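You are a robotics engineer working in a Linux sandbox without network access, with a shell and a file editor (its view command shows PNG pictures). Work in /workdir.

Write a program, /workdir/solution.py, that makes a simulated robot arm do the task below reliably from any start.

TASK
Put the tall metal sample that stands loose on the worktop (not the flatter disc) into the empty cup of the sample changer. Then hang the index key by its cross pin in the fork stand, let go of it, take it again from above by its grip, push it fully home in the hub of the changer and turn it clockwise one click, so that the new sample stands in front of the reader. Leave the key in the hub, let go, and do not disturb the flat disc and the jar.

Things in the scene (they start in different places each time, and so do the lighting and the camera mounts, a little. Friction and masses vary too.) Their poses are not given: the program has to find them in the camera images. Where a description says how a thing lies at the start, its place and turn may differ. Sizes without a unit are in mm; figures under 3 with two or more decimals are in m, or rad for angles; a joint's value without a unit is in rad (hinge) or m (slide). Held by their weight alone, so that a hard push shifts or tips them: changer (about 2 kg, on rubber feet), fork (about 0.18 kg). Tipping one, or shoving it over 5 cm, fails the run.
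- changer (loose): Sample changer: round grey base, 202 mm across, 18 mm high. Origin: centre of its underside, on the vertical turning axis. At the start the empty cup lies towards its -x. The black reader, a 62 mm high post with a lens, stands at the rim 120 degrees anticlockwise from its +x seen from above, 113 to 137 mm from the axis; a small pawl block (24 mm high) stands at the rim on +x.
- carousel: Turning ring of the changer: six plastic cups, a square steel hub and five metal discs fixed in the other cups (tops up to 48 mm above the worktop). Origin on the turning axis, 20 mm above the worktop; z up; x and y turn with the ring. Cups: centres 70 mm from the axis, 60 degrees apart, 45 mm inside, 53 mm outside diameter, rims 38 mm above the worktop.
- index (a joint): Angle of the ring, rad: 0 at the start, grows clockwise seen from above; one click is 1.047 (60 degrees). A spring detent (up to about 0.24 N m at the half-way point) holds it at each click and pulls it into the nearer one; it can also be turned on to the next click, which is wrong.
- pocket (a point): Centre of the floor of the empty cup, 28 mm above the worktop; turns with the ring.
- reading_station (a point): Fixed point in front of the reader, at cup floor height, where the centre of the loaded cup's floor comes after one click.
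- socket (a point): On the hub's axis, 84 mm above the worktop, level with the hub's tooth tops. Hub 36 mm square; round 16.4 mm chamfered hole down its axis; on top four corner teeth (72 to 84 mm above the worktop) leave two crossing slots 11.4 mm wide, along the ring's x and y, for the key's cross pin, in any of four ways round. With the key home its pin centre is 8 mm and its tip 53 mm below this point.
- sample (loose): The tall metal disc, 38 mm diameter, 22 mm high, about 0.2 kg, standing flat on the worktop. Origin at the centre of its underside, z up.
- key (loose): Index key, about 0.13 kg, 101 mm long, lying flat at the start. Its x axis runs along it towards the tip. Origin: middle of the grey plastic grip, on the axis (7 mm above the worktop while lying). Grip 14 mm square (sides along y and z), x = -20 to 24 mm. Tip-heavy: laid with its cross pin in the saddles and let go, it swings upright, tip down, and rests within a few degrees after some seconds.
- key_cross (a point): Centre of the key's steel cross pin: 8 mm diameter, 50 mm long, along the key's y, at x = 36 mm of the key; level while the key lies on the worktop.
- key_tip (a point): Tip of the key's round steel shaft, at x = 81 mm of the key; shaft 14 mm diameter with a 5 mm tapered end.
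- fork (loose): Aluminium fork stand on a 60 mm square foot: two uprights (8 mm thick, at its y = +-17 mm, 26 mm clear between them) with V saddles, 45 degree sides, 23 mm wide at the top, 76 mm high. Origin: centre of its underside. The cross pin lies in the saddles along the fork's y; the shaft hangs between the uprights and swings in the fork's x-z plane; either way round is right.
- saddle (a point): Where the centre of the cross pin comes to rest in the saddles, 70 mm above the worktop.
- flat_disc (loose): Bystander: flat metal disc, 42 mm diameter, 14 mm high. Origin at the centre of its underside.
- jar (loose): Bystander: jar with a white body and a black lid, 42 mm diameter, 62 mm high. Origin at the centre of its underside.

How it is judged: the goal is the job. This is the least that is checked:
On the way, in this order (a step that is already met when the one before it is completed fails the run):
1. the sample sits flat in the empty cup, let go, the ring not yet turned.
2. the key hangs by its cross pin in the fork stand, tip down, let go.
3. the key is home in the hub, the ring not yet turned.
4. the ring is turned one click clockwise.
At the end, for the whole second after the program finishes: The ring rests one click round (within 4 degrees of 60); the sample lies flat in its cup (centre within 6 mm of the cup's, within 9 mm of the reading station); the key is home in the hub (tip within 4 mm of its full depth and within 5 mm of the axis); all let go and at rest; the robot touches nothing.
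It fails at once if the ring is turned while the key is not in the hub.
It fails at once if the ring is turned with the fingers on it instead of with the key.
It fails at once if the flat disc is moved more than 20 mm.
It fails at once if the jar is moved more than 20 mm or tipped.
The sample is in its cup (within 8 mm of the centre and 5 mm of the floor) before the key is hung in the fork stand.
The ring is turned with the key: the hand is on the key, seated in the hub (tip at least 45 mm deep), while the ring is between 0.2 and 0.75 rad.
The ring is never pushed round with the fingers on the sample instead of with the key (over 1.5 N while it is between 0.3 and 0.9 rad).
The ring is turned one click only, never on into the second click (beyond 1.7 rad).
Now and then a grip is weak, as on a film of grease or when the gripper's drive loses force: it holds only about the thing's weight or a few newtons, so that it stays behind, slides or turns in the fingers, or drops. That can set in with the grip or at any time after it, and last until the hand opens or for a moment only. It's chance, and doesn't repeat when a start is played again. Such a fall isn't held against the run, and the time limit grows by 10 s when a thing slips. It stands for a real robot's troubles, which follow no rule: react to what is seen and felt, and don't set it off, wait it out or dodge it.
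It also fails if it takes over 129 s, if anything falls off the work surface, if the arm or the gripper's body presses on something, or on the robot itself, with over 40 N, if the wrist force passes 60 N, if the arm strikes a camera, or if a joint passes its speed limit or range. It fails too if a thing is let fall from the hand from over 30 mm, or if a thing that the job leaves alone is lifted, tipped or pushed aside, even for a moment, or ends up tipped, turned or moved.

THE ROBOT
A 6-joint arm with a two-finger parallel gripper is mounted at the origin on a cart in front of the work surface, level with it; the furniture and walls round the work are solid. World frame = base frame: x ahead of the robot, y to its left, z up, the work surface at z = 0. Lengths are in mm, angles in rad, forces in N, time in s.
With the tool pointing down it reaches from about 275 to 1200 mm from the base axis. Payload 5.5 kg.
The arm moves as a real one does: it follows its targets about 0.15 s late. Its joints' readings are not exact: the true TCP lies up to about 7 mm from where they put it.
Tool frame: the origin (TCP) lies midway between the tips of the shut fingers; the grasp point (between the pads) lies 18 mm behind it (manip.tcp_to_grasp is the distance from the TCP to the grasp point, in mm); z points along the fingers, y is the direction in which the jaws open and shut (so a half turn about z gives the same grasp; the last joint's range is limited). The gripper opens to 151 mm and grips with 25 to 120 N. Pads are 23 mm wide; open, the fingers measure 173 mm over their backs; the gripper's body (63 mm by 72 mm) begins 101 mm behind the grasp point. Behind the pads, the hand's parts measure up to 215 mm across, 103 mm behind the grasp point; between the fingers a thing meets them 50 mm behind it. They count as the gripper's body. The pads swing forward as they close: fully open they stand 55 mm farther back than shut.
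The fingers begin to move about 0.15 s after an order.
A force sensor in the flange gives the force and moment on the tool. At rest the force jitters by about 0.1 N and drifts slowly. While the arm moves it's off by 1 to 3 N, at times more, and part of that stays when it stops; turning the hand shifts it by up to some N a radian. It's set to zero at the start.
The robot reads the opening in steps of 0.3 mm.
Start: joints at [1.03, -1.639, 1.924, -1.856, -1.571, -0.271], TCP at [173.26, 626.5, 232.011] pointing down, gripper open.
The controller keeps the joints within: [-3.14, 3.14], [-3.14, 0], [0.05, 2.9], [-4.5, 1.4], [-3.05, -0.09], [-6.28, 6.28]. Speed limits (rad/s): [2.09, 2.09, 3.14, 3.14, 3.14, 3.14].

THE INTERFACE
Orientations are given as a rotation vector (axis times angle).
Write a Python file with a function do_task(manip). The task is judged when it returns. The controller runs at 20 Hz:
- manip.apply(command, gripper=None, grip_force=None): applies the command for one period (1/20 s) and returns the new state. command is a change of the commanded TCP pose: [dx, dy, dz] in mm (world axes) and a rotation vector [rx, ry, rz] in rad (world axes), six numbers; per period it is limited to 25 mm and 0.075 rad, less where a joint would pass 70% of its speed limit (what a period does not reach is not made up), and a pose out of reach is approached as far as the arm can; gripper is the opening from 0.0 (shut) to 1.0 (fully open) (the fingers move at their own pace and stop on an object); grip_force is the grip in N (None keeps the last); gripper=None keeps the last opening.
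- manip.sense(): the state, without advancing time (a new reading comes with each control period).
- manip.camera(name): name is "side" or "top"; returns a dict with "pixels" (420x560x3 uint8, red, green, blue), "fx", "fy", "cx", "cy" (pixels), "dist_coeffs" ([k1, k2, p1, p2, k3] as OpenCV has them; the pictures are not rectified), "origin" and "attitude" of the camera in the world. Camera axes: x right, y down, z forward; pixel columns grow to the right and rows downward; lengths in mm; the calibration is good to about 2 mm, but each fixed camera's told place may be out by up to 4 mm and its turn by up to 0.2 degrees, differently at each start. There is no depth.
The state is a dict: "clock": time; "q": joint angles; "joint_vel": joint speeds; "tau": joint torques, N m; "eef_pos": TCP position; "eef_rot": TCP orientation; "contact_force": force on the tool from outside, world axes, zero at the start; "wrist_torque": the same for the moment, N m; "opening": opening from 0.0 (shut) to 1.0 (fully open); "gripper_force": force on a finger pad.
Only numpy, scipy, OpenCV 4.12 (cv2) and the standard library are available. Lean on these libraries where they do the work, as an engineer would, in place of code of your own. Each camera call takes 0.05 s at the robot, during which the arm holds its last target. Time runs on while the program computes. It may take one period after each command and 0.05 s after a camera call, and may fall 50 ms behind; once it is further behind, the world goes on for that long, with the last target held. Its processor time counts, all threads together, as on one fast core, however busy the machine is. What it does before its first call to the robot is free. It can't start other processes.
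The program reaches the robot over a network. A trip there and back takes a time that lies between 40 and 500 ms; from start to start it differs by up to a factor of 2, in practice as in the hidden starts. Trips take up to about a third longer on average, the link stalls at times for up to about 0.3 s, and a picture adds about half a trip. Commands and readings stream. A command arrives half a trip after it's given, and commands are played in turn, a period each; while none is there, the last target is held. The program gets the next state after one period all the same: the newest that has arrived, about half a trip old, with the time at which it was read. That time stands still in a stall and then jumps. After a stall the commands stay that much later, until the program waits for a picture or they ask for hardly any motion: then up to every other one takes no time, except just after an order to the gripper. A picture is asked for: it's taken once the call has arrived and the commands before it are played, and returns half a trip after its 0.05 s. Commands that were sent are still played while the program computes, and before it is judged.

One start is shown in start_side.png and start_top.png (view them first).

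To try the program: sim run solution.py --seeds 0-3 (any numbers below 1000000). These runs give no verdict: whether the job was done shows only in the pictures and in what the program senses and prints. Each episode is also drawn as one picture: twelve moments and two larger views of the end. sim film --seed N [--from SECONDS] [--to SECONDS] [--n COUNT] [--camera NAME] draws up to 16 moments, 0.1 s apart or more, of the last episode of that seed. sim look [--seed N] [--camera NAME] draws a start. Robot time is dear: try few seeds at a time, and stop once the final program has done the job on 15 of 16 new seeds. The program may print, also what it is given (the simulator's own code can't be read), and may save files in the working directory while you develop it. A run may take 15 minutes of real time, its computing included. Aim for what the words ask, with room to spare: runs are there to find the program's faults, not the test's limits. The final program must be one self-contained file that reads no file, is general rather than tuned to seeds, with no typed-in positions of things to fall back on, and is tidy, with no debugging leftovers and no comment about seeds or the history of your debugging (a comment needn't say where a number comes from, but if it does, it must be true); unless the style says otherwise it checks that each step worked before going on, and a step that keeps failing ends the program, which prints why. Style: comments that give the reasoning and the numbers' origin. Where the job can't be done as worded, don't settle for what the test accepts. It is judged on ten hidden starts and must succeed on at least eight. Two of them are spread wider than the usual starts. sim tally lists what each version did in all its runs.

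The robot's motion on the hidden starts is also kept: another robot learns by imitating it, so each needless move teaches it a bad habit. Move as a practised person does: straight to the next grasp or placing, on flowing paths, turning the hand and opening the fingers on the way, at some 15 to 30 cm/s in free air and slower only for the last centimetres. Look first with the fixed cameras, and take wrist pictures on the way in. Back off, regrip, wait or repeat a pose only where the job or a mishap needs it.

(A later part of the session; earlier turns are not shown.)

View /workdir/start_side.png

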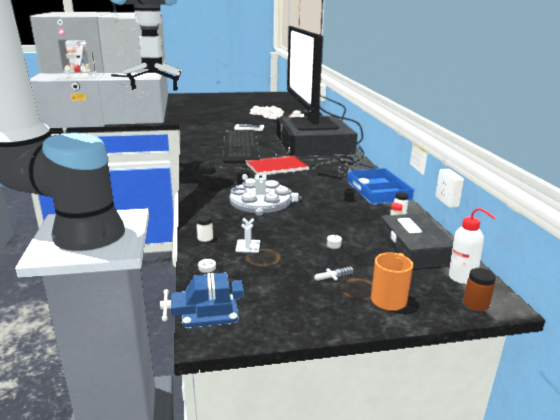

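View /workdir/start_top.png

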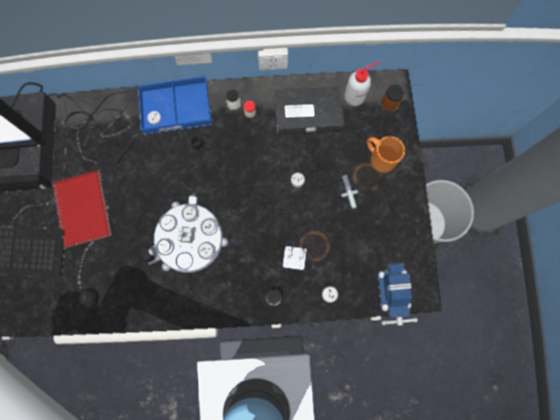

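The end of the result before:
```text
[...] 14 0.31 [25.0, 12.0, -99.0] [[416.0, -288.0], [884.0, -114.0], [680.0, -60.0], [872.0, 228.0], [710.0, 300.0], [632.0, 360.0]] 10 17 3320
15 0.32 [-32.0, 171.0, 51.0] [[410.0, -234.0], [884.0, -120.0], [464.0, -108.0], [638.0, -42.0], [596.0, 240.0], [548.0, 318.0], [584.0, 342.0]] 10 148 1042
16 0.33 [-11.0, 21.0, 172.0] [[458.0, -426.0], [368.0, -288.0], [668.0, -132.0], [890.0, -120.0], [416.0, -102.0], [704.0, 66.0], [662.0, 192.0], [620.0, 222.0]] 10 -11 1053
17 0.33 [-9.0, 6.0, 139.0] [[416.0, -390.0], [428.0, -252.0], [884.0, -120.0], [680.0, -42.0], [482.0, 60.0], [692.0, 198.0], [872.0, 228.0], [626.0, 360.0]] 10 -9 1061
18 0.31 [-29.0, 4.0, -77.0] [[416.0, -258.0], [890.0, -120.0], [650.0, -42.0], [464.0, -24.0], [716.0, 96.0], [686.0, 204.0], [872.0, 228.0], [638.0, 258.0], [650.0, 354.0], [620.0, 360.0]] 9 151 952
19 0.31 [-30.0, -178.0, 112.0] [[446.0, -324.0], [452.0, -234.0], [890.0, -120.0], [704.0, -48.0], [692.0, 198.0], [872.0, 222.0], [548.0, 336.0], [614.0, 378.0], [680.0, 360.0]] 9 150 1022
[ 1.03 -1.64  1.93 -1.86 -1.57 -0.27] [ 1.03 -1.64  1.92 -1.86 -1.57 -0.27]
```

```bash
cd /workdir; python3 - <<'E'
s=open('solution.py').read()
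a=s.index('def find_jars');b=s.index('def coloured_clutter')
s=s[:a]+'''def find_jars(top, side, bodies):
    """Poses of jars: black from above, and from the side a black lid on a white
    body that is none of the known bodies. The upper half of one is enough."""
    grid = np.stack(np.meshgrid(np.arange(260, 900, 6), np.arange(-600, 600, 6), [0]), -1)[:, :, 0]
    white = (side.grey > 150) & ~side.cover(bodies, 1)

    def share(picture, mask, y, heights):
        spots = [np.float32(picture.project(grid + (x, y, z))) for x in (-13, 0, 13) for z in heights]
        return np.mean([cv2.remap(np.float32(mask), uv, None, cv2.INTER_LINEAR) for uv in spots], axis=0)

    score = (share(side, white, -18, (8, 24, 34, 42)) - share(side, side.grey > PALE, -18, (56,))
             - share(top, top.grey > PALE, 0, (62,)))
    peaks = np.uint8((score >= cv2.dilate(score, np.ones((21, 9)))) & (score > 0.3))
    centres = cv2.connectedComponentsWithStats(cv2.dilate(peaks, np.ones((3, 3))))[3][1:]
    return [pose(grid[round(v), round(u)]) for u, v in centres]


'''+s[b:]
s=s.replace("calibration.aim(top), calibration.aim(side))","calibration.aim(top), calibration.aim(side), self.bodies(*SHAPES))")
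s=s.replace("(7.6, 2.3, 2.5, 1.5, -3.8, 0)","(8.1, 2.3, 2.6, 1.0, -3.7, 0)").replace("{'changer': -2.0, 'fork': -1.5, 'sample': 4.0, 'disc': 3.5, 'key': 0.0}","{'changer': -3.0, 'fork': -2.5, 'sample': 3.4, 'disc': 2.5, 'key': -1.0}")
open('solution.py','w').write(s)
E
OMP_NUM_THREADS=1 python3 a8.py; bash run.sh 4
```

```text
0 0.33 [-34.0, 13.0, 107.0] [[332.0, -306.0], [896.0, -132.0], [878.0, -54.0], [836.0, 72.0], [878.0, 228.0], [536.0, 342.0], [656.0, 390.0]] 10 154 1365
1 0.34 [5.0, 161.0, -134.0] [[290.0, -600.0], [320.0, -600.0], [350.0, -600.0], [392.0, -600.0], [500.0, -600.0], [530.0, -600.0], [578.0, -600.0], [644.0, -600.0], [674.0, -600.0], [710.0, -600.0], [776.0, -600.0], [332.0, -306.0], [896.0, -108.0], [704.0, -66.0], [878.0, 228.0], [590.0, 354.0], [620.0, 354.0]] 10 35 1034
2 0.31 [-28.0, 155.0, -66.0] [[278.0, -600.0], [362.0, -600.0], [416.0, -600.0], [650.0, -600.0], [830.0, -600.0], [314.0, -312.0], [416.0, -150.0], [896.0, -108.0], [884.0, 234.0], [650.0, 366.0]] 10 152 1498
3 0.32 [31.0, 175.0, -121.0] [[302.0, -600.0], [386.0, -600.0], [536.0, -600.0], [680.0, -600.0], [758.0, -600.0], [806.0, -600.0], [848.0, -600.0], [314.0, -312.0], [386.0, -246.0], [890.0, -108.0], [878.0, 228.0], [548.0, 342.0], [614.0, 354.0], [686.0, 372.0]] 9 31 1119
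4 0.31 [-30.0, 161.0, 132.0] [[284.0, -600.0], [428.0, -600.0], [470.0, -600.0], [314.0, -318.0], [422.0, -228.0], [890.0, -108.0], [872.0, 222.0], [662.0, 366.0]] 10 150 1014
5 0.3 [-15.0, 154.0, 99.0] [[326.0, -312.0], [890.0, -108.0], [686.0, -54.0], [872.0, 222.0]] 10 -15 1016
6 0.31 [-9.0, 171.0, -79.0] [[368.0, -600.0], [422.0, -600.0], [500.0, -600.0], [554.0, -600.0], [596.0, -600.0], [626.0, -600.0], [668.0, -600.0], [698.0, -600.0], [728.0, -600.0], [770.0, -600.0], [800.0, -600.0], [848.0, -600.0], [314.0, -318.0], [896.0, -108.0], [632.0, -24.0], [878.0, 234.0], [548.0, 348.0], [656.0, 366.0]] 9 -9 1072
7 0.31 [-19.0, 19.0, -129.0] [[464.0, -378.0], [314.0, -312.0], [890.0, -114.0], [878.0, 234.0], [626.0, 366.0]] 10 161 1081
8 0.34 [19.0, 174.0, 150.0] [[368.0, -600.0], [500.0, -600.0], [578.0, -600.0], [332.0, -240.0], [896.0, -114.0], [878.0, 228.0], [548.0, 336.0], [662.0, 360.0]] 9 -33 1008
9 0.33 [19.0, 24.0, 72.0] [[302.0, -594.0], [326.0, -276.0], [896.0, -108.0], [878.0, 228.0], [548.0, 348.0], [620.0, 360.0], [656.0, 372.0], [686.0, 378.0]] 10 19 1072
10 0.33 [-25.0, 19.0, -94.0] [[344.0, -600.0], [512.0, -600.0], [662.0, -600.0], [818.0, -600.0], [314.0, -306.0], [818.0, -162.0], [890.0, -108.0], [662.0, -24.0], [878.0, 234.0], [614.0, 312.0], [536.0, 342.0], [584.0, 354.0], [674.0, 372.0]] 10 155 2199
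11 0.33 [-33.0, 158.0, 84.0] [[278.0, -600.0], [386.0, -600.0], [590.0, -600.0], [638.0, -600.0], [752.0, -600.0], [836.0, -600.0], [302.0, -324.0], [416.0, -246.0], [890.0, -108.0], [878.0, 234.0], [548.0, 336.0], [614.0, 354.0], [656.0, 366.0], [686.0, 372.0]] 9 147 1431
12 0.31 [-23.0, 158.0, -100.0] [[344.0, -600.0], [416.0, -600.0], [476.0, -600.0], [530.0, -600.0], [572.0, -600.0], [644.0, -600.0], [674.0, -600.0], [704.0, -600.0], [746.0, -600.0], [776.0, -600.0], [824.0, -600.0], [326.0, -306.0], [890.0, -108.0], [698.0, 0.0], [872.0, 228.0], [548.0, 348.0], [578.0, 360.0], [662.0, 372.0]] 10 157 1042
13 0.33 [-17.0, 151.0, 17.0] [[314.0, -306.0], [482.0, -288.0], [890.0, -108.0], [878.0, 234.0], [596.0, 354.0], [680.0, 372.0]] 10 163 1107
14 0.23 [25.0, 12.0, -99.0] [[302.0, -600.0], [332.0, -600.0], [380.0, -600.0], [410.0, -600.0], [476.0, -600.0], [524.0, -600.0], [644.0, -600.0], [854.0, -600.0], [326.0, -312.0], [416.0, -288.0], [890.0, -102.0], [878.0, 234.0], [596.0, 360.0]] 10 17 3320
15 0.34 [-32.0, 171.0, 51.0] [[296.0, -600.0], [374.0, -600.0], [416.0, -600.0], [464.0, -600.0], [692.0, -600.0], [782.0, -600.0], [848.0, -600.0], [326.0, -306.0], [890.0, -108.0], [638.0, -36.0], [878.0, 234.0], [638.0, 366.0]] 10 208 1042
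16 0.34 [-11.0, 21.0, 172.0] [[458.0, -426.0], [326.0, -324.0], [890.0, -108.0], [878.0, 228.0], [548.0, 348.0], [602.0, 354.0], [680.0, 372.0]] 10 34 1053
17 0.31 [-9.0, 6.0, 139.0] [[284.0, -600.0], [536.0, -600.0], [596.0, -600.0], [326.0, -318.0], [890.0, -108.0], [680.0, -42.0], [878.0, 234.0], [680.0, 366.0]] 10 -9 1061
18 0.29 [-29.0, 4.0, -77.0] [[344.0, -600.0], [482.0, -600.0], [740.0, -600.0], [314.0, -312.0], [896.0, -108.0], [650.0, -42.0], [878.0, 234.0], [548.0, 348.0], [584.0, 360.0], [650.0, 366.0]] 9 151 952
19 0.28 [-30.0, -178.0, 112.0] [[380.0, -600.0], [512.0, -600.0], [752.0, -600.0], [314.0, -318.0], [896.0, -102.0], [704.0, -48.0], [878.0, 234.0], [674.0, 366.0]] 9 150 1022
[ 1.03 -1.64  1.93 -1.86 -1.57 -0.27] [ 1.03 -1.64  1.92 -1.86 -1.57 -0.27]
seed 4: ran (42.03 s, 0.27 s of it while the program computed)
  peaks (forces smoothed over 0.04 s; joint_speed as a share of its limit): {'wrist_N': 12.16, 'joint_speed': 0.38}
  printed:
    ID 300921
    HELD 0.4166666567325592 10.788183212280273 [-0.11  0.28] [ 0.22 -0.01  0.96]
    sample [0.67 0.   9.51] [ 0.89 -0.01 10.47] 36.071777188328916
    HELD 0.8070175647735596 128.11676025390625 [-0.51  1.15] [ 1.33 -0.04  3.2 ]
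    key [34.07 -0.   -4.5 ] [35.4  -0.04 -1.29] [ 1.   -0.   -0.04] 10.758249336870028
    swing 24.4583 5.192833937562595 0.0 132.38526916503906
    swing 25.2417 5.165477142600628 0.0 132.86854553222656
    swing 26.1167 5.201792060097209 0.0 132.5700225830078
    swing 26.85 5.213448506489485 0.0 132.5872344970703
    swing 27.6833 5.244611604392273 0.0 132.4219970703125
    HELD 0.8985507488250732 80.25904846191406 [-0.26  0.22] [-0.03 -0.09  0.77]
    key [-0. -0. 67.] [-0.03 -0.09 67.77] 12.97318302387268
    home [ 0.04  0.04 -0.19  0.  ]
seed 4 drawn, picture: /workdir/pics/film_33_4.png
1 run
```

View /workdir/pics/film_33_4.png

```bash
cd /workdir; cat > pl.py <<'E'
from lib import *
import sys
d=pickle.load(open(f'd/run{sys.argv[1]}.pkl','rb'));L=d['log']
t=np.array([s['clock'] for s in L]);W=1900
def plot(Y,lo,hi,name,H=230):
    im=np.full((H,W,3),255,'u1');Y=np.array(Y,float).reshape(len(t),-1)
    for k in range(int(t[-1])+1):
        x=int(k/t[-1]*(W-1));cv2.line(im,(x,0),(x,H),(225,)*3);cv2.putText(im,str(k),(x,H-2),0,.35,(0,0,0))
    cv2.line(im,(0,int(H*hi/(hi-lo))),(W,int(H*hi/(hi-lo))),(180,)*3)
    for y,c in zip(Y.T,[(0,0,255),(0,160,0),(255,0,0)]): cv2.polylines(im,[np.int32(np.c_[t/t[-1]*(W-1),(hi-y)/(hi-lo)*H])],0,c)
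    cv2.putText(im,f'{name} {lo}..{hi}',(5,15),0,.5,(0,0,0));return im
g=lambda k:np.array([s[k] for s in L])
cv2.imwrite('P.png',np.vstack([plot(np.c_[g('eef_pos')[:,2],np.linalg.norm(g('c')[:,:3],axis=1)*20],0,320,'z,speed'),plot(g('contact_force'),-12,12,'F',330),plot(g('wrist_torque'),-.5,.5,'M',330),plot(np.c_[g('opening')*151,g('gripper_force')],0,70,'open,force')]))
I=[]
for n,p,s,_ in d['pics']:
    if n=='side':
        u=proj(p,s['eef_pos']*[1,1,0]+[0,0,min(s['eef_pos'][2],90)])[0].astype(int)-[45,50];u=u.clip(0)
        im=cv2.resize(p['pixels'][u[1]:u[1]+90,u[0]:u[0]+90,::-1],(380,380),interpolation=2);cv2.putText(im,'%.1f'%s['clock'],(5,15),0,.6,(0,255,255));I.append(im)
I=I[1:];I+=[I[0]*0]*(-len(I)%5)
cv2.imwrite('S.png',np.vstack([np.hstack(I[i:i+5]) for i in range(0,len(I),5)]))
E
python3 pl.py 4
```

View /workdir/P.png

View /workdir/S.png

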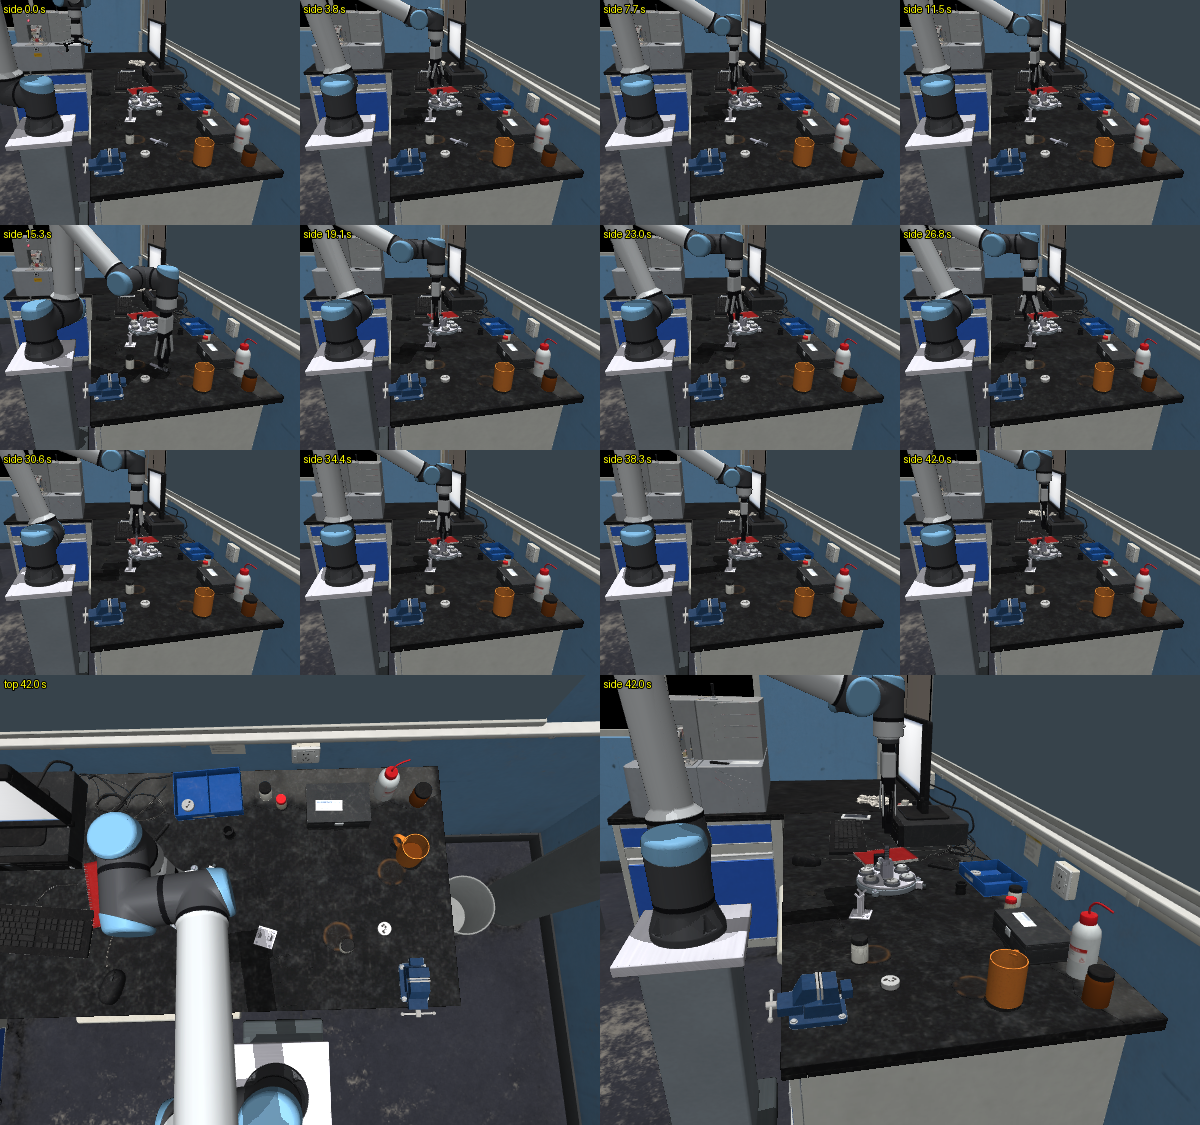

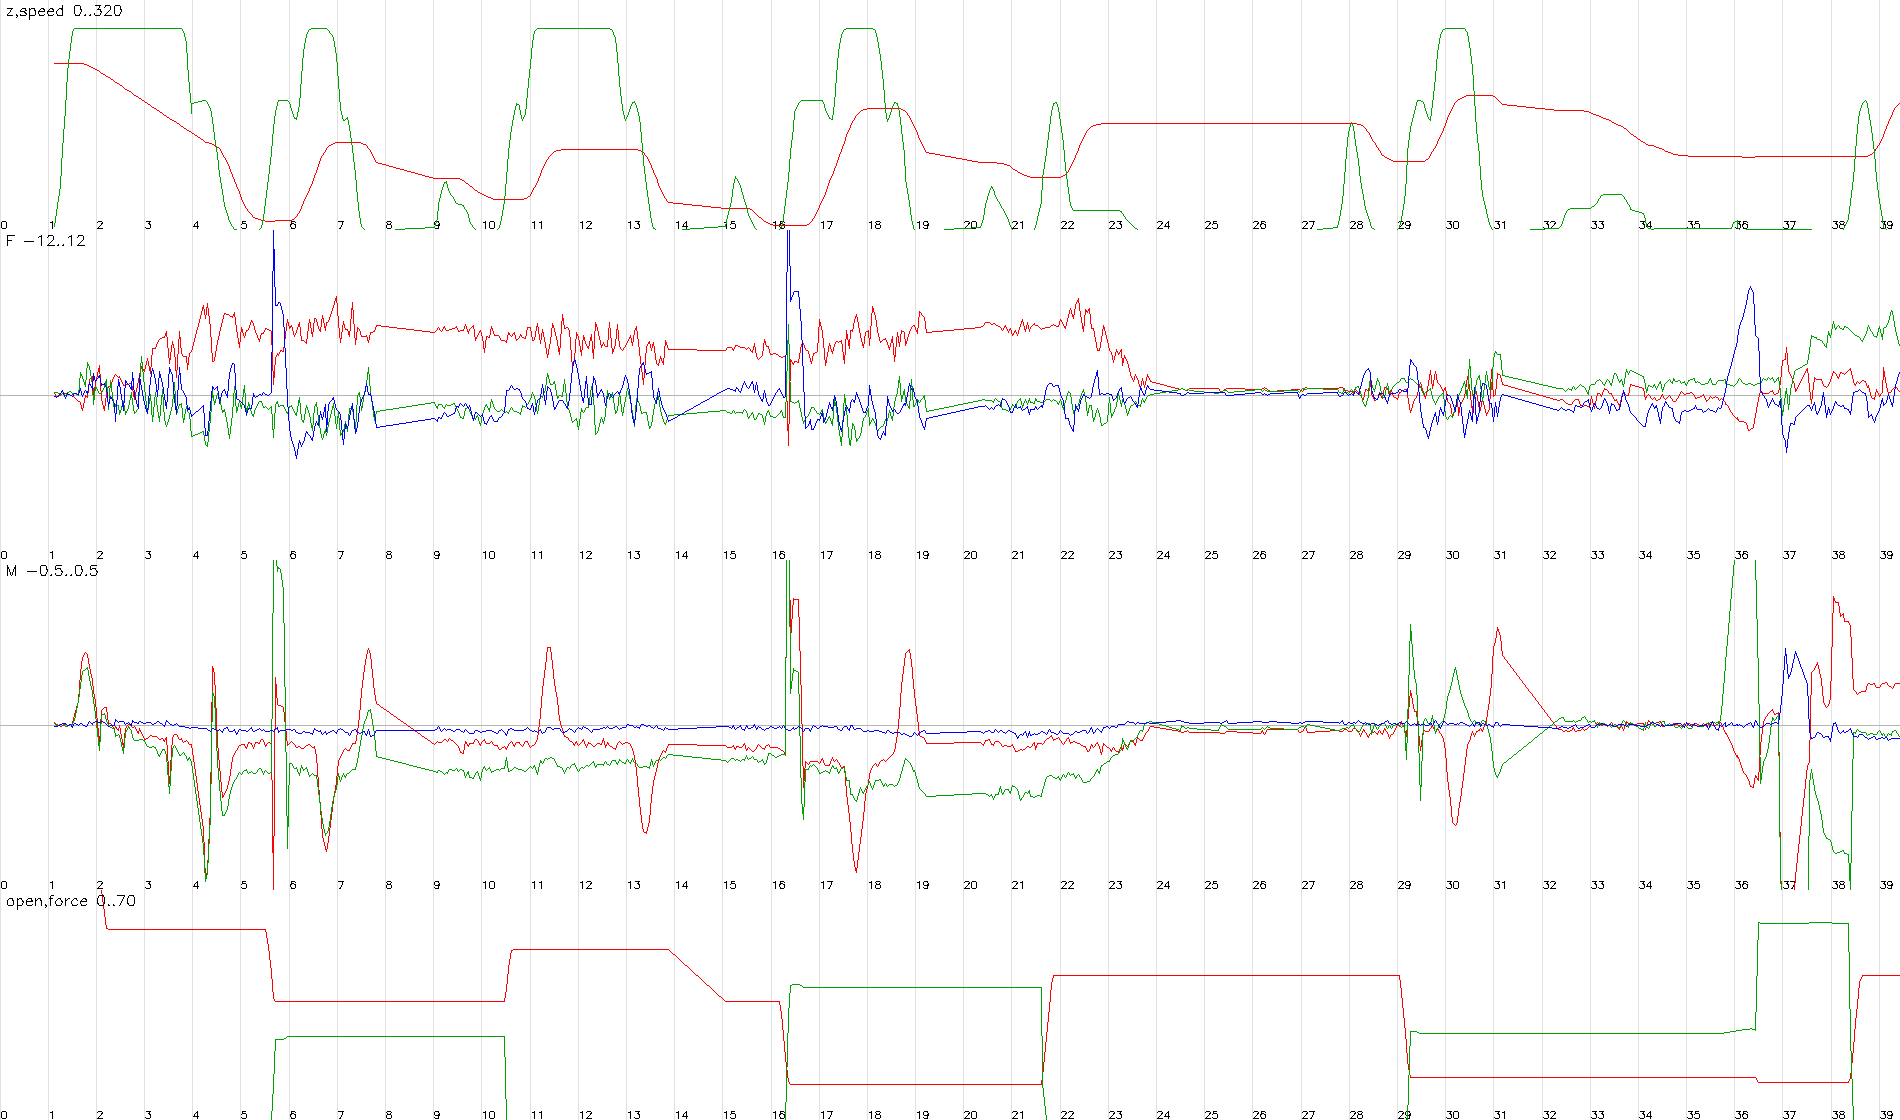

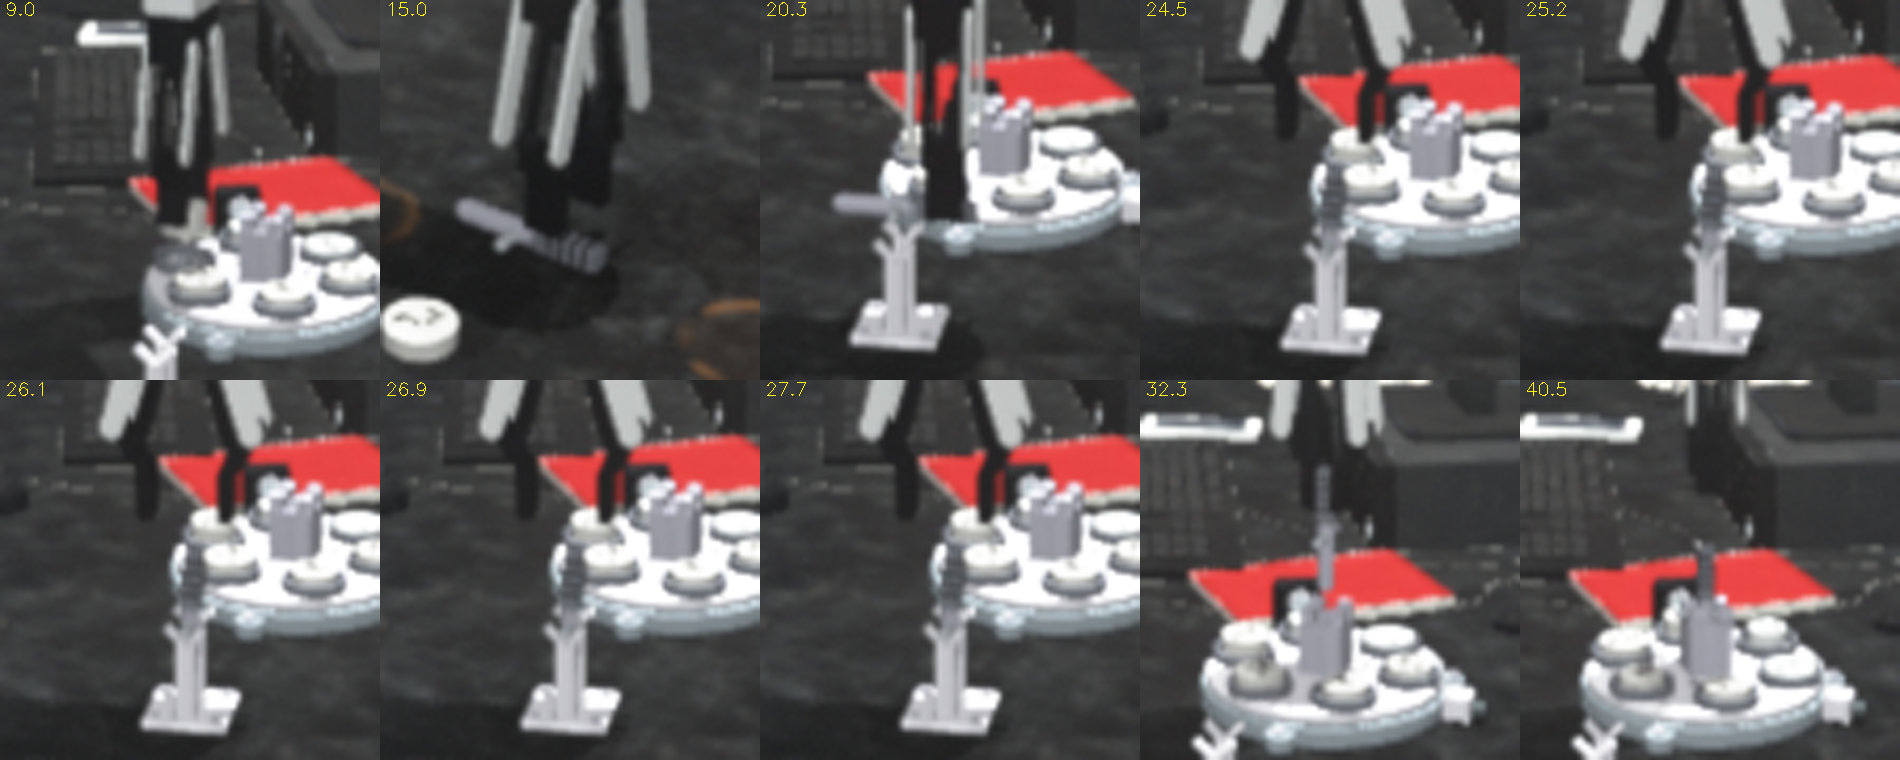

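```bash
cd /workdir; python3 - <<'E'
s=open('solution.py').read()
s=s.replace('''def down(position, yaw):
    """The tool pointing down, its x axis along yaw, its jaws across that."""
    return pose(position, Z * yaw) @ pose(rotvec=X * np.pi)


''','')
s=s.replace("np.arange(-600, 600, 6)","np.arange(-540, 540, 6)")
s=s[:s.index('# -------------------------------------------------------------------- motion')]+'''# -------------------------------------------------------------------- motion

PERIOD, STROKE = 0.05, 151
FAST, RISE, NEAR = 280, 180, 45  # mm/s across, up or down, and for the last centimetre
TURN_RATE = 1.2  # rad/s; with the base's own rate this keeps the last joint under 70 %


def place_at(position, yaw, tilt=(0, 0)):
    """A place of the tool: position, tilt from straight down about world x and y,
    and the yaw of its x axis. The jaws close across that axis."""
    return np.r_[position, tilt[:2], yaw]


def tool_at(place):
    return pose(place[:3], [*place[3:5], 0]) @ pose(rotvec=Z * place[5]) @ pose(rotvec=X * np.pi)


def raised(place, by):
    return place + place_at(by * Z, 0)


def at_level(place, z):
    return raised(place, z - place[2])


class Arm:
    """Streams smooth paths. Places are true ones; the command is what the arm
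    must read to be there."""

    def __init__(self, manip, calibration):
        self.manip, self.calibration = manip, calibration
        self.state = manip.sense()
        self.command = place_at(self.state['eef_pos'], self.state['q'][0] - self.state['q'][5])
        self.home = self.place
        self.gripped = None  # the opening at which a thing is held

    def correction(self, place):
        return np.concatenate(self.calibration.arm_error(joints_for(place[:3], place[5]), place[:3]))

    @property
    def place(self):
        return self.command + self.correction(self.command)

    @property
    def reported_place(self):
        """Where the arm was when the newest state was read."""
        return self.place + place_at(self.state['eef_pos'] - self.command[:3], 0)

    @property
    def opening(self):
        return self.state['opening'] * STROKE

    @property
    def lost(self):
        """The pads give by up to 3 mm; closing further means that the thing has gone."""
        return self.gripped is not None and self.opening < self.gripped - 5

    def yaw_for(self, yaw, period=np.pi):
        """The nearest equivalent yaw, kept well inside the last joint's range."""
        return nearest(yaw, np.clip(self.command[5], -2.2, 2.2), period)

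    def send(self, command, opening=None, force=None):
        step = Rotation.from_matrix((tool_at(command) @ tool_at(self.command).T)[:3, :3]).as_rotvec()
        self.state = self.manip.apply(np.r_[(command - self.command)[:3], step],
                                      gripper=None if opening is None else opening / STROKE, grip_force=force)
        self.command = command

    def hold(self, seconds, until=None):
        for _ in range(round(seconds / PERIOD)):
            self.send(self.command)
            if until and until():
                return True
        return False

    def move(self, legs, blend=0.45, opening=None, until=None):
        """Follow legs of (place, speed), setting the opening half way. Averaging the
        path over blend seconds rounds its corners and eases its ends. Brakes and
        returns True if until() comes true, or raises if the load is lost."""
        knots, times = [self.command], [0]
        for place, speed in legs:
            knots.append(place - self.correction(place))
            change = knots[-1] - knots[-2]
            turning = max(abs(change[5]), 3 * np.linalg.norm(change[3:5]))  # tilting swings the whole wrist
            times.append(times[-1] + max(np.linalg.norm(change[:3]) / speed, turning / TURN_RATE, 1e-3))
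        window = np.hanning(round(blend / PERIOD) + 2)[1:-1]
        clock = np.arange(2 - len(window), np.ceil(times[-1] / PERIOD) + len(window)) * PERIOD
        path = np.transpose([np.convolve(np.interp(clock, times, axis), window / window.sum(), 'valid')
                             for axis in np.transpose(knots)])
        for i, command in enumerate(path):
            step = command - self.command
            self.send(command, opening if i == len(path) // 2 else None)
            if self.lost or (until and until()):
                if np.linalg.norm(step[:2]) > 4:
                    for share in (0.75, 0.5, 0.25):
                        self.send(self.command + share * step)
                self.check_load()
                return True
        return False

    def lower(self, legs, limit, what, blend=0.3):
        """A move that should meet nothing. If the force rises by limit, back off to
        where that began, since the commands under way have pressed on."""
        start, rest = self.place, self.state['contact_force']
        if self.move(legs, blend, until=lambda: np.linalg.norm(self.state['contact_force'] - rest) > limit):
            self.move([(at_level(self.place, min(start[2], self.reported_place[2] + 5)), RISE)], blend=0.1)
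            raise Mishap(f'{what} met an obstacle')

    def check_load(self):
        if self.lost:
            raise Mishap('the load slipped from the fingers')

    def grip(self, width, force):
        """Close on a thing of this width. A grip that stays soft is made anew."""
        for _ in range(3):
            self.send(self.command, 0, force)
            firm = self.hold(1.5, until=lambda: self.state['gripper_force'] > 0.7 * force or self.opening < width - 8)
            if not width - 8 <= self.opening < width + 5:
                raise Mishap(f'the fingers closed to {self.opening:.0f} mm on a thing of {width} mm')
            if firm:
                self.gripped = min(self.opening, width)
                return
            self.release(width + 10)
        raise Mishap('the grip stays soft')

    def release(self, opening):
        """Open, and see the fingers go. The states that arrive meanwhile show
        whether the load was still there at the end of the last move."""
        before = self.opening
        self.send(self.command, opening)
        self.hold(1.5, until=lambda: self.lost or self.opening > min(before + 5, opening - 2))
        self.check_load()
        self.gripped = None

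    def shoot(self, *names):
        """Pictures, once the arm has caught up with its target."""
        self.hold(0.25)
        pictures = [self.calibration.aim(Picture(name, self.manip.camera(name))) for name in names]
        self.state = self.manip.sense()
        self.check_load()
        return pictures


# --------------------------------------------------------------------- scene

class Scene:
    """Where the things are, from the first two pictures and later corrections."""

    def __init__(self, calibration, top, side):
        self.calibration, self.first = calibration, {'top': top, 'side': side}
        self.nominal = rough_poses(top)

        def record(picture, name, fit, high=0):
            centre = SHAPES[name].centre
            calibration.sighting(picture, carry(self.nominal[name], centre) + high * Z,
                                 picture.project(carry(fit.pose, centre)), Calibration.columns(name), np.eye(3, 2))

        for name, shape in SHAPES.items():
            T = self.nominal[name]
            fit = top.fit(shape, T, reach=2, spin=None if shape in (SAMPLE, DISC) else Z,
                          ignore=top.cover(self.bodies(*set(SHAPES) - {name})))
            self.nominal[name] = pose(T[:3, 3], Z * yaw_of(fit.pose))
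            record(top, name, fit, SEEN_HIGH[name])
        for name, shape in SHAPES.items():  # the changer first: it is found from farthest off
            options = dict(reach=6 if shape is CHANGER else 2,
                           ignore=calibration.aim(side).cover(self.bodies(*set(SHAPES) - {name})))
            # From above, the fork's square foot leaves two ways for its uprights to stand.
            ways = [pose(), pose(rotvec=Z * np.pi / 2)] if shape is FORK else [pose()]
            fit, way = max(((side.fit(shape, self.where(name) @ way, **options), way) for way in ways),
                           key=lambda pair: pair[0].gain)
            self.nominal[name] = self.nominal[name] @ way
            if fit.match > (0.7 if shape in (KEY, CHANGER) else 0.9):  # else it is partly hidden
                record(side, name, fit)
        self.jars = find_jars(calibration.aim(top), calibration.aim(side), self.bodies(*SHAPES))
        self.clutter = coloured_clutter(top)
        self.at_first = dict(zip(SHAPES, self.bodies(*SHAPES)))
        self.moved = set()

    def where(self, name):
        return pose([*self.calibration.errors[Calibration.columns(name)], 0]) @ self.nominal[name]

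    def put(self, name, T):
        self.nominal[name] = pose([*-self.calibration.errors[Calibration.columns(name)], 0]) @ T
        self.moved.add(name)

    def bodies(self, *names):
        return [(SHAPES[name].solids, self.where(name)) for name in names]

    def background(self, camera):
        """A camera's first picture, with worktop in place of the things that have been moved."""
        first = self.calibration.aim(self.first[camera])
        gone = first.cover([self.at_first[name] for name in self.moved], 3)
        gone &= ~first.cover([self.at_first[name] for name in set(SHAPES) - self.moved], 0)
        return np.where(gone, np.median(first.grey[first.cover([self.at_first['key']], 12)]), first.grey)

    def obstacles(self, without=None):
        """Points on everything that stands on the worktop."""
        points = [carry(self.where(name), SHAPES[name].corners) for name in SHAPES if name != without]
        extras = [rod(20, (0, 62), centre=polar(125, 120))[1],  # the reader, and the fixed discs at their highest
                  *[rod(21, (0, 48), centre=polar(70, a))[1] for a in (0, 60, 120, 240, 300)]]
        return np.concatenate([*points, carry(self.where('changer'), np.concatenate(extras)),
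                               *[carry(T, JAR.corners) for T in self.jars], self.clutter])

    def hanging_key(self, angle=0):
        fork = self.where('fork')
        return spun(fork @ pose((0, 0, 106), Y * np.pi / 2), carry(fork, SADDLE), fork[:3, 1] * angle)

    def seated_key(self):
        return self.where('changer') @ pose((0, 0, 112), Y * np.pi / 2)

    def follow_stands(self, top):
        """Allow for a falling thing having shoved the fork or the changer."""
        for name in ('changer', 'fork'):
            shape, high = SHAPES[name], SEEN_HIGH[name]
            before, now = (picture.fit(shape, self.where(name), reach=reach, spin=Z, rounds=5) for picture, reach
                           in ((self.calibration.aim(self.first['top']), 0), (top, 8)))
            shift = top.project(carry(now.pose, shape.centre)) - top.project(carry(before.pose, shape.centre))
            if now.match < 0.8:
                raise Failure(f'the {name} no longer stands as it did')
            if np.linalg.norm(shift) > 0.5 or name in self.moved:
                centre = top.at_height(top.project(carry(now.pose, shape.centre)), shape.centre[2] + high)[0]
                self.put(name, pose([*centre[:2], 0], Z * yaw_of(now.pose)))

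    def find_fallen(self, name, top, side, near):
        """Pose of the sample or the key, fallen within 400 mm of near. Many poses are
        ranked by how much of the thing lies on changed pixels in both pictures;
        the best are fitted to the two in turn."""
        shape, lying = SHAPES[name], {'sample': 11, 'key': 7}[name]
        views, changed = [], []
        for picture in (top, side):
            behind, ignore = self.background(picture.name), picture.cover(self.bodies(*self.moved - {name}))
            views.append((picture, dict(behind=behind, ignore=ignore)))
            changed.append(np.float32(np.clip(np.abs(picture.grey - behind) / 50, 0, 1) * ~ignore))
        pixels = np.argwhere(cv2.blur(changed[0], (3, 3)) > 0.6)[:, ::-1]
        if len(pixels):
            pixels = pixels[np.linalg.norm(top.at_height(pixels, 20)[:, :2] - near[:2], axis=1) < 400]
        if not len(pixels):
            raise Failure(f'the fallen {name} is nowhere to be seen')
        pixels = pixels[::1 + len(pixels) // 150]
        centres = np.concatenate([top.at_height(pixels, lying + z) for z in range(0, 71, 10)])
        if shape is KEY:
            probes = np.array([(x, 0, 0) for x in range(-54, 45, 12)] + [(0, y, 0) for y in (-22, -13, 13, 22)])
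            pitches = (0, -0.25, 0.25, -0.6, 0.6)
        else:
            probes, pitches = np.concatenate(rod(17, (-9, 9), sides=6)), (0, 0.3, np.pi / 2)
        turns = np.array([turn(Z * a) @ turn(Y * p) for p in pitches for a in np.radians(range(0, 360, 15))])
        spots = np.float32(centres[:, None, None] + np.einsum('tij,pj->tpi', turns, probes))
        score = sum(cv2.remap(image, np.float32(picture.project(spots)).reshape(len(centres), -1, 2), None,
                              cv2.INTER_LINEAR).reshape(spots.shape[:3]).mean(2)
                    for image, picture in zip(changed, (top, side)))

        def start(scores):
            i, j = np.unravel_index(scores.argmax(), scores.shape)
            return pose(centres[i], Rotation.from_matrix(turns[j]).as_rotvec()) @ pose(-shape.centre)

        def gain(T):
            return sum(picture.fit(shape, T, shift=False, rounds=1, **options).gain for picture, options in views)

        def on_worktop(T):
            fit = top.fit(shape, T, reach=2, spin=Z if shape is KEY else None, rounds=6, **views[0][1])
            centre = top.at_height(top.project(carry(fit.pose, shape.centre)), lying + SEEN_HIGH[name])[0]
            return pose([*centre[:2], lying], Z * yaw_of(fit.pose)) @ pose(-shape.centre)

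        def anyhow(T):
            for _ in range(4):
                T = top.fit(shape, T, spin=Z, rounds=2, **views[0][1]).pose
                T = side.fit(shape, T, spin=T[:3, 1], rounds=2, **views[1][1]).pose
            return T

        flat = start(score[:len(pixels), :24])
        end_for_end = spun(flat, carry(flat, shape.centre - 5.5 * X), Z * np.pi)
        flat = max(map(on_worktop, (flat, end_for_end)), key=gain)
        # The best start for each pitch, the other pitches' scores set to zero.
        starts = [start(score * (np.arange(len(turns)) // 24 == k)) for k in range(len(pitches))]
        free = max(map(anyhow, starts), key=gain)
        print('FALLEN', gain(flat), carry(flat, shape.centre), gain(free), carry(free, shape.centre), free[2, :3])
        # Lying flat is by far the likeliest, and has fewer freedoms to fit with.
        return flat if gain(flat) > 0.85 * gain(free) else free

    def ring_turned(self, top):
        """Whether the hub with the key in it looks more like one click round than like none."""
        plate = np.full_like(top.grey, np.median(top.grey[top.cover([([rod(40, (28, 29))[0]], self.where('changer'))])]))
        gains = [max(top.fit(hub, self.where('changer') @ pose(rotvec=Z * (way - angle)), behind=plate, rounds=2).gain
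                     for way in (0, np.pi / 2)) for angle in (0, np.pi / 3) for hub in [KEYED_HUB]]
        print('RING', gains)
        return gains[1] > gains[0]


# ------------------------------------------------------------------- the job

class Job:
    """Each step returns the next one; after a mishap its mend does."""

    def __init__(self, manip):
        self.calibration = Calibration()
        self.arm = Arm(manip, self.calibration)
        self.scene = Scene(self.calibration, *(Picture(name, manip.camera(name)) for name in ('top', 'side')))

    def run(self):
        mends = {self.load_sample: self.find_sample, self.hang_key: self.find_key,
                 self.seat_key: self.find_key, self.turn_ring: self.find_ring}
        step, mishaps = self.load_sample, []
        while step:
            try:
                step = step()
            except Mishap as mishap:
                print(f"{self.arm.state['clock']:.1f} s, {step.__name__}: {mishap}")
                mishaps.append(step)
                if mishaps.count(step) > 3:
                    raise Failure(f'{step.__name__} keeps failing: {mishap}') from None
                step = mends[step]()

    # ---- seeing

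    def look(self, *names):
        """Take pictures and use the wrist in them to improve the calibration."""
        pictures = self.arm.shoot(*names)
        state = self.arm.state
        for picture in pictures:
            T = self.calibration.true_tool(state)
            self.calibration.aim(picture)
            if picture.name == 'side':
                local = HAND.centre
                fit = picture.fit(HAND, T, reach=5, behind=self.scene.first['side'].grey, rounds=3)
                pixel = picture.project(carry(fit.pose, local)) if fit.match > 0.8 else None
            else:
                # The cap sits before the last joint, so it does not turn with the hand.
                cap = carry(pose(rotvec=-Z * state['q'][5]) @ pose(rotvec=X * np.pi), CAP)
                local, shift = cap.mean(0), picture.cap_shift(carry(T, cap))
                pixel = None if shift is None else picture.project(carry(T, local)) + shift
            if pixel is not None:
                print('MARK', picture.name, pixel - picture.project(carry(T, local)))
                point = carry(pose(state['eef_pos'], state['eef_rot']), local)
                self.calibration.sighting(picture, point, pixel, slice(0, 6), joint_slopes(state['q'], point)[0])
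        return [self.calibration.aim(picture) for picture in pictures]

    def see_held(self, side, shape, held, slides, pivots=(0,)):
        """Check held, a thing's pose in the tool frame, against a side picture.
        It may have slid between the pads by slides, and pivoted there. Half hidden
        and in the hand's shadow it fits to 2 or 3 mm only, so held stands unless
        another pose explains the picture clearly better."""
        tool = self.calibration.true_tool(self.arm.state)
        options = dict(behind=self.scene.background('side'), shift=False, rounds=1,
                       ignore=side.cover([(fingers(self.arm.opening), tool)], 1))

        def slipped(change):
            return pose((change[0], 0, change[1])) @ spun(held, -7 * Z, Y * change[2])

        def gain(change):
            return side.fit(shape, tool @ slipped(change), **options).gain

        best = np.array(max(((0, z, a) for z in slides for a in pivots), key=gain), float)
        steps = np.diag([2.0 * (len(pivots) > 1), 1.5, 0.06 * (len(pivots) > 1)])
        steps = steps[steps.any(1)]
        for scale in (1, 1, 1, 0.5):
            best = max([best, *(best + scale * steps), *(best - scale * steps)], key=gain)
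        print('HELD', gain((0, 0, 0)), gain(best), best, self.arm.opening)
        return slipped(best) if gain(best) > 1.3 * gain((0, 0, 0)) + 8 else held

    # ---- planning

    def route(self, goal, load=None, below=0, radius=55):
        """Legs up, across and down to goal. The load may hang down by below and
        reaches out to radius; the way across clears what stands near it."""
        start, points = self.arm.place, self.scene.obstacles(load)
        way = (goal - start)[:2]
        along = np.clip((points[:, :2] - start[:2]) @ way / max(way @ way, 1), 0, 1)
        near = np.linalg.norm(points[:, :2] - start[:2] - along[:, None] * way, axis=1) < radius
        # Blending cuts 20 mm off a corner. The least level clears even a hidden jar.
        level = max(points[near, 2].max(initial=48) + below + 25, goal[2])
        legs = [(at_level(start, level), RISE)] if start[2] < level else []
        middle = (start + at_level(goal, level)) / 2
        if np.hypot(*middle[:2]) < 380:  # keep out from the base, whose joint would race
            legs.append((np.r_[380 * unit(middle[:2]), max(middle[2], level), middle[3:]], FAST))
        return legs + [(at_level(goal, level), FAST), (goal, RISE)]

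    def room(self, name, place, opening):
        """Least distance, up to 18 mm, from the open fingers to the other things.
        45 mm above the tips the links begin, which are wider than the pads."""
        local = carry(np.linalg.inv(tool_at(place)), self.scene.obstacles(name))
        local = local[local[:, 2] < 1.5 - pad_setback(opening)]
        half = np.where(local[:, 2:] < -45, (27, opening / 2 + 36), (11.5, opening / 2 + 12))
        return np.linalg.norm((np.abs(local[:, :2]) - half).clip(0), axis=1).min(initial=18)

    def pick(self, name, places, opening, width, force):
        """Grip a thing at the place that leaves most room, the earlier ones
        preferred. Returns a function for its pose in the tool frame, since later
        looks improve what is known of both."""
        arm = self.arm
        rooms = np.array([self.room(name, place, opening) for place in places])
        if rooms.max() < 1.5:
            raise Failure(f'there is no room for the fingers beside the {name}')
        place = places[np.argmax(np.where(rooms < 1.5, -99, rooms - 4 * np.linspace(0, 1, len(places))))]
        arm.move(self.route(raised(place, 10), name) + [(place, NEAR)], opening=opening)
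        self.scene.moved.add(name)
        arm.grip(width, force)
        command = arm.command

        def held():
            T = np.linalg.inv(tool_at(command + arm.correction(command))) @ self.scene.where(name)
            T[1, 3] -= carry(T, SHAPES[name].centre)[1]  # the jaws have centred it
            return T

        return held

    # ---- the steps

    def load_sample(self):
        arm, scene = self.arm, self.scene
        T = scene.where('sample')
        yaw = arm.yaw_for(yaw_of(scene.where('changer')))  # jaws along the ring, clear of the hub
        # The cup is 10 mm deep: tips at mid-height (11.5 mm) stay above its rim.
        grasp = carry(T, SAMPLE.centre) + (0.5 - pad_setback(38)) * Z
        turns = sorted(np.linspace(-np.pi / 2, np.pi / 2, 25), key=abs)
        places = [place_at(grasp + z * Z, yaw + a) for z in (0, 5 * (T[2, 3] > 5)) for a in turns]
        held = self.pick('sample', places, 56, 38, 25)

        def over_pocket(held, height):
            T = tool_at(place_at((0, 0, 0), yaw)) @ held
            foot = np.r_[carry(T, SAMPLE.centre)[:2], carry(T, SAMPLE.corners)[:, 2].min()]
            place = place_at(carry(scene.where('changer'), POCKET) + height * Z - foot, yaw)
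            return at_level(place, max(place[2], 39.5 - pad_setback(38)))

        arm.move(self.route(over_pocket(held(), 25), 'sample', below=10, radius=45))
        _, side = self.look('top', 'side')
        seen = self.see_held(side, SAMPLE, held(), range(0, 10, 3))
        arm.lower([(over_pocket(seen, 13), 60), (over_pocket(seen, 1), 35)], 10, 'the sample')
        # Still held, 9 mm below the rim and with nothing in its way: it is in the cup.
        arm.release(52)
        scene.put('sample', scene.where('changer') @ pose(POCKET))
        return self.hang_key

    def hang_key(self):
        arm, scene = self.arm, self.scene
        T = scene.where('key')
        # Tips 4.5 mm below the axis hold most of the grip and stay 2.5 mm off the worktop.
        places = [place_at(carry(T, x * X) - z * Z, arm.yaw_for(yaw_of(T))) for z in (4.5, 1.5) for x in (2, -3, -8)]
        held = self.pick('key', places, 34, 14, 40)
        yaw = arm.yaw_for(yaw_of(scene.where('fork')))

        def over_saddle(held, height):
            pin = carry(tool_at(place_at((0, 0, 0), yaw)) @ held, PIN)
            return place_at(carry(scene.where('fork'), SADDLE) + height * Z - pin, yaw)

        # In a weak grip the key would swing tip down: carry it high enough for that.
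        arm.move(self.route(over_saddle(held(), 25), 'key', below=65, radius=90))
        side, = self.look('side')
        tip_down = -np.sign(held()[0, 0])
        seen = self.see_held(side, KEY, held(), (0, 6), tip_down * np.arange(0, 1.7, 0.15))
        arm.lower([(over_saddle(seen, 11), 70), (over_saddle(seen, 1), 35)], 10, 'the key')
        arm.release(46)
        scene.put('key', scene.hanging_key())
        return self.seat_key

    def await_hanging(self):
        """Watch the key until it hangs upright and still."""
        arm, scene = self.arm, self.scene
        earlier, = self.look('side')
        options = dict(behind=scene.background('side'), ignore=earlier.cover(scene.bodies('fork'), 1), shift=False, rounds=1)
        zone = earlier.cover([(KEY.solids, scene.hanging_key(a)) for a in np.arange(-1, 1.1, 0.2)])
        for _ in range(14):
            side = self.calibration.aim(Picture('side', arm.manip.camera('side')))
            stirred = (np.abs(side.grey - earlier.grey)[zone] > 20).sum()
            print('STIR', arm.manip.sense()['clock'], stirred)
            if stirred < 15:
                gain, angle = max((side.fit(KEY, scene.hanging_key(a), **options).gain, a) for a in np.arange(-0.9, 0.91, 0.06))
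                print('HANG', gain, angle)
                if abs(angle) > 0.2 or gain < 15:
                    break
                return
            earlier = side
        raise Mishap('the key does not hang still in the fork')

    def seat_key(self):
        arm, scene = self.arm, self.scene

        # Jaws across the pin set the key upright as they close. Tips at 92 mm
        # hold 34 mm of the grip, and will stay 14 mm above the hub.
        def grasp():
            return place_at(carry(scene.where('fork'), 92 * Z), yaw)

        yaw = nearest(yaw_of(scene.where('fork')) + np.pi / 2, 0.9 * np.clip(arm.place[5], -2.2, 2.2), np.pi)
        arm.move([(at_level(arm.place, max(150, arm.place[2])), RISE), (at_level(grasp(), 150), FAST)], opening=46)
        self.await_hanging()
        arm.move([(raised(grasp(), 10), RISE), (grasp(), NEAR)])
        arm.grip(14, 25)  # light, so that the key slides rather than jams if it meets the hub
        held = np.linalg.inv(tool_at(arm.place)) @ scene.hanging_key()
        yaw = arm.yaw_for(yaw_of(scene.where('changer')), np.pi / 2)

        def tip_at(held, depth):
            tip = carry(tool_at(place_at((0, 0, 0), yaw)) @ held, TIP)
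            return place_at(carry(scene.where('changer'), (84 - depth) * Z) - tip, yaw)

        arm.move(self.route(tip_at(held, -12), 'key', below=80, radius=45))
        side, = self.look('side')
        seen = self.see_held(side, KEY, held, range(0, 34, 3))
        rest = arm.state['contact_force'][2]
        arm.lower([(tip_at(seen, -2), 60), (tip_at(seen, 8), 30), (tip_at(seen, 44), 70), (tip_at(seen, 52), 30)], 14, 'the key')
        # Home is 53 mm deep. The held key yields 12 N/mm, so creeping the last
        # millimetre at 2.5 mm/s keeps the push near 20 N despite the late report.
        felt = arm.move([(tip_at(seen, 57), 2.5)], blend=0.1, until=lambda: arm.state['contact_force'][2] - rest > 3.5)
        print('HOME', felt, arm.reported_place[2] - tip_at(seen, 53)[2])
        arm.move([(at_level(arm.place, arm.reported_place[2] + 0.5), NEAR)], blend=0.1)
        scene.put('key', scene.seated_key())
        if not felt or seen is not held or arm.state['gripper_force'] < 15:
            arm.release(34)  # it has slid in the fingers: its weight seats it, and it is gripped anew
        return self.turn_ring

    def turn_ring(self):
        arm, changer = self.arm, self.scene.where('changer')
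        if arm.gripped is None:
            grasp = place_at(carry(changer, 98 * Z), arm.yaw_for(yaw_of(changer), np.pi / 2))
            over_it = np.linalg.norm((grasp - arm.place)[:2]) < 3
            arm.move(([] if over_it else self.route(raised(grasp, 45))) + [(grasp, 80)], opening=34)
            arm.grip(14, 60)
        arm.send(arm.command, 0, 60)
        arm.hold(0.1)
        rest, torques, openings = arm.state['wrist_torque'][2], [], []

        def pried_open():
            torques.append(arm.state['wrist_torque'][2] - rest)
            openings.append(arm.opening)
            return arm.opening > 16

        # The pin has 5 degrees of play each way in its slot. After 64 degrees the ring
        # is past 58, and the detent can draw it to 60 with the pin loose.
        if (arm.move([(arm.place - place_at((0, 0, 0), np.radians(64)), NEAR)], blend=0.7, until=pried_open)
                or arm.hold(0.45, until=pried_open)):
            raise Mishap('the key turned in the fingers')
        print('TURN', max(torques), torques[-1], max(openings))
        if max(torques) < 0.06:  # a quarter of the detent's peak
            raise Mishap('the detent was not felt')
        arm.release(40)
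        arm.move([(at_level(arm.place, 175), RISE)])
        arm.hold(0.3)
        return None

    # ---- mending

    def stand_back(self):
        """Let go and return to the start, so that the cameras see what they saw at first."""
        arm = self.arm
        was = arm.place
        arm.gripped = None
        arm.release(max(arm.opening + 16, 34))
        arm.move(self.route(at_level(arm.home, max(arm.home[2], was[2])), below=60), opening=STROKE)
        top, side = arm.shoot('top', 'side')
        self.scene.follow_stands(top)
        return top, side, was

    def find_sample(self):
        scene = self.scene
        T = scene.find_fallen('sample', *self.stand_back())
        off = carry(T, SAMPLE.centre) - carry(scene.where('changer') @ pose(POCKET), SAMPLE.centre)
        if np.hypot(*off[:2]) < 4 and abs(off[2]) < 3.5:
            scene.put('sample', scene.where('changer') @ pose(POCKET))
            return self.hang_key
        if abs(T[2, 2]) < 0.7:
            raise Failure('the sample has landed on its side')
        scene.put('sample', T)
        return self.load_sample

    def find_key(self):
        scene = self.scene
        top, side, was = self.stand_back()
        T = scene.find_fallen('key', top, side, was)
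        scene.put('key', T)
        return self.hang_key

    def find_ring(self):
        top, _, _ = self.stand_back()
        return None if self.scene.ring_turned(top) else self.turn_ring


def do_task(manip):
    try:
        Job(manip).run()
    except Failure as failure:
        print('Stopped:', failure)
'''
s=s.replace("SHAPES = {","KEYED_HUB = Shape((0, 0, 76), [\n    *HUB, (7, 'pin', rod(4, (-25, 25), axis=1, centre=(76, 0), sides=8)), (8, 'grip', box((-7, 7), (-7, 7), (88, 132)))])\nSHAPES = {")
open('solution.py','w').write(s)
E
bash run.sh 0-3
```

```text
seed 0: stopped at 5.74 s: the force at the wrist passed 60 N (5.74 s, 0.22 s of it while the program computed)
  peaks (forces smoothed over 0.04 s; joint_speed as a share of its limit): {'wrist_N': 64.57, 'joint_speed': 0.49}
  printed:
    ID 296891
seed 1: stopped at 14.35 s: the force at the wrist passed 60 N (14.35 s, 0.21 s of it while the program computed)
  peaks (forces smoothed over 0.04 s; joint_speed as a share of its limit): {'wrist_N': 66.63, 'joint_speed': 0.35}
  printed:
    ID 299141
    MARK top [-0.42 -0.37]
    MARK side [-0.03 -0.06]
    HELD -0.7144038677215576 47.67611312866211 [ 0.   14.25  0.  ] 37.02103448275862
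seed 2: stopped at 4.95 s: the force at the wrist passed 60 N (4.95 s, 0.21 s of it while the program computed)
  peaks (forces smoothed over 0.04 s; joint_speed as a share of its limit): {'wrist_N': 65.06, 'joint_speed': 0.34}
  printed:
    ID 283660
seed 3: stopped at 37.68 s: the force at the wrist passed 60 N (37.68 s, 1.08 s of it while the program computed)
  peaks (forces smoothed over 0.04 s; joint_speed as a share of its limit): {'wrist_N': 67.38, 'joint_speed': 0.48}
  printed:
    ID 299143
    6.5 s, load_sample: the load slipped from the fingers
    FALLEN 882.360107421875 [ 489.55 -127.61   11.  ] 891.478271484375 [ 489.31 -127.82   10.97] [ 0.08 -0.    1.  ]
    18.6 s, load_sample: the load slipped from the fingers
    FALLEN 922.8937377929688 [ 480.95 -116.49   11.  ] 922.0098266601562 [ 480.49 -116.66   10.83] [0.06 0.   1.  ]
    MARK top [ 0.08 -0.5 ]
    MARK side [-0.03 -0.96]
    HELD 26.94715118408203 51.58190155029297 [ 0.   14.25  0.  ] 36.071777188328916
seed 0 drawn, picture: /workdir/pics/film_37_0.png
seed 1 drawn, picture: /workdir/pics/film_37_1.png
seed 2 drawn, picture: /workdir/pics/film_37_2.png
seed 3 drawn, picture: /workdir/pics/film_37_3.png
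4 run
```

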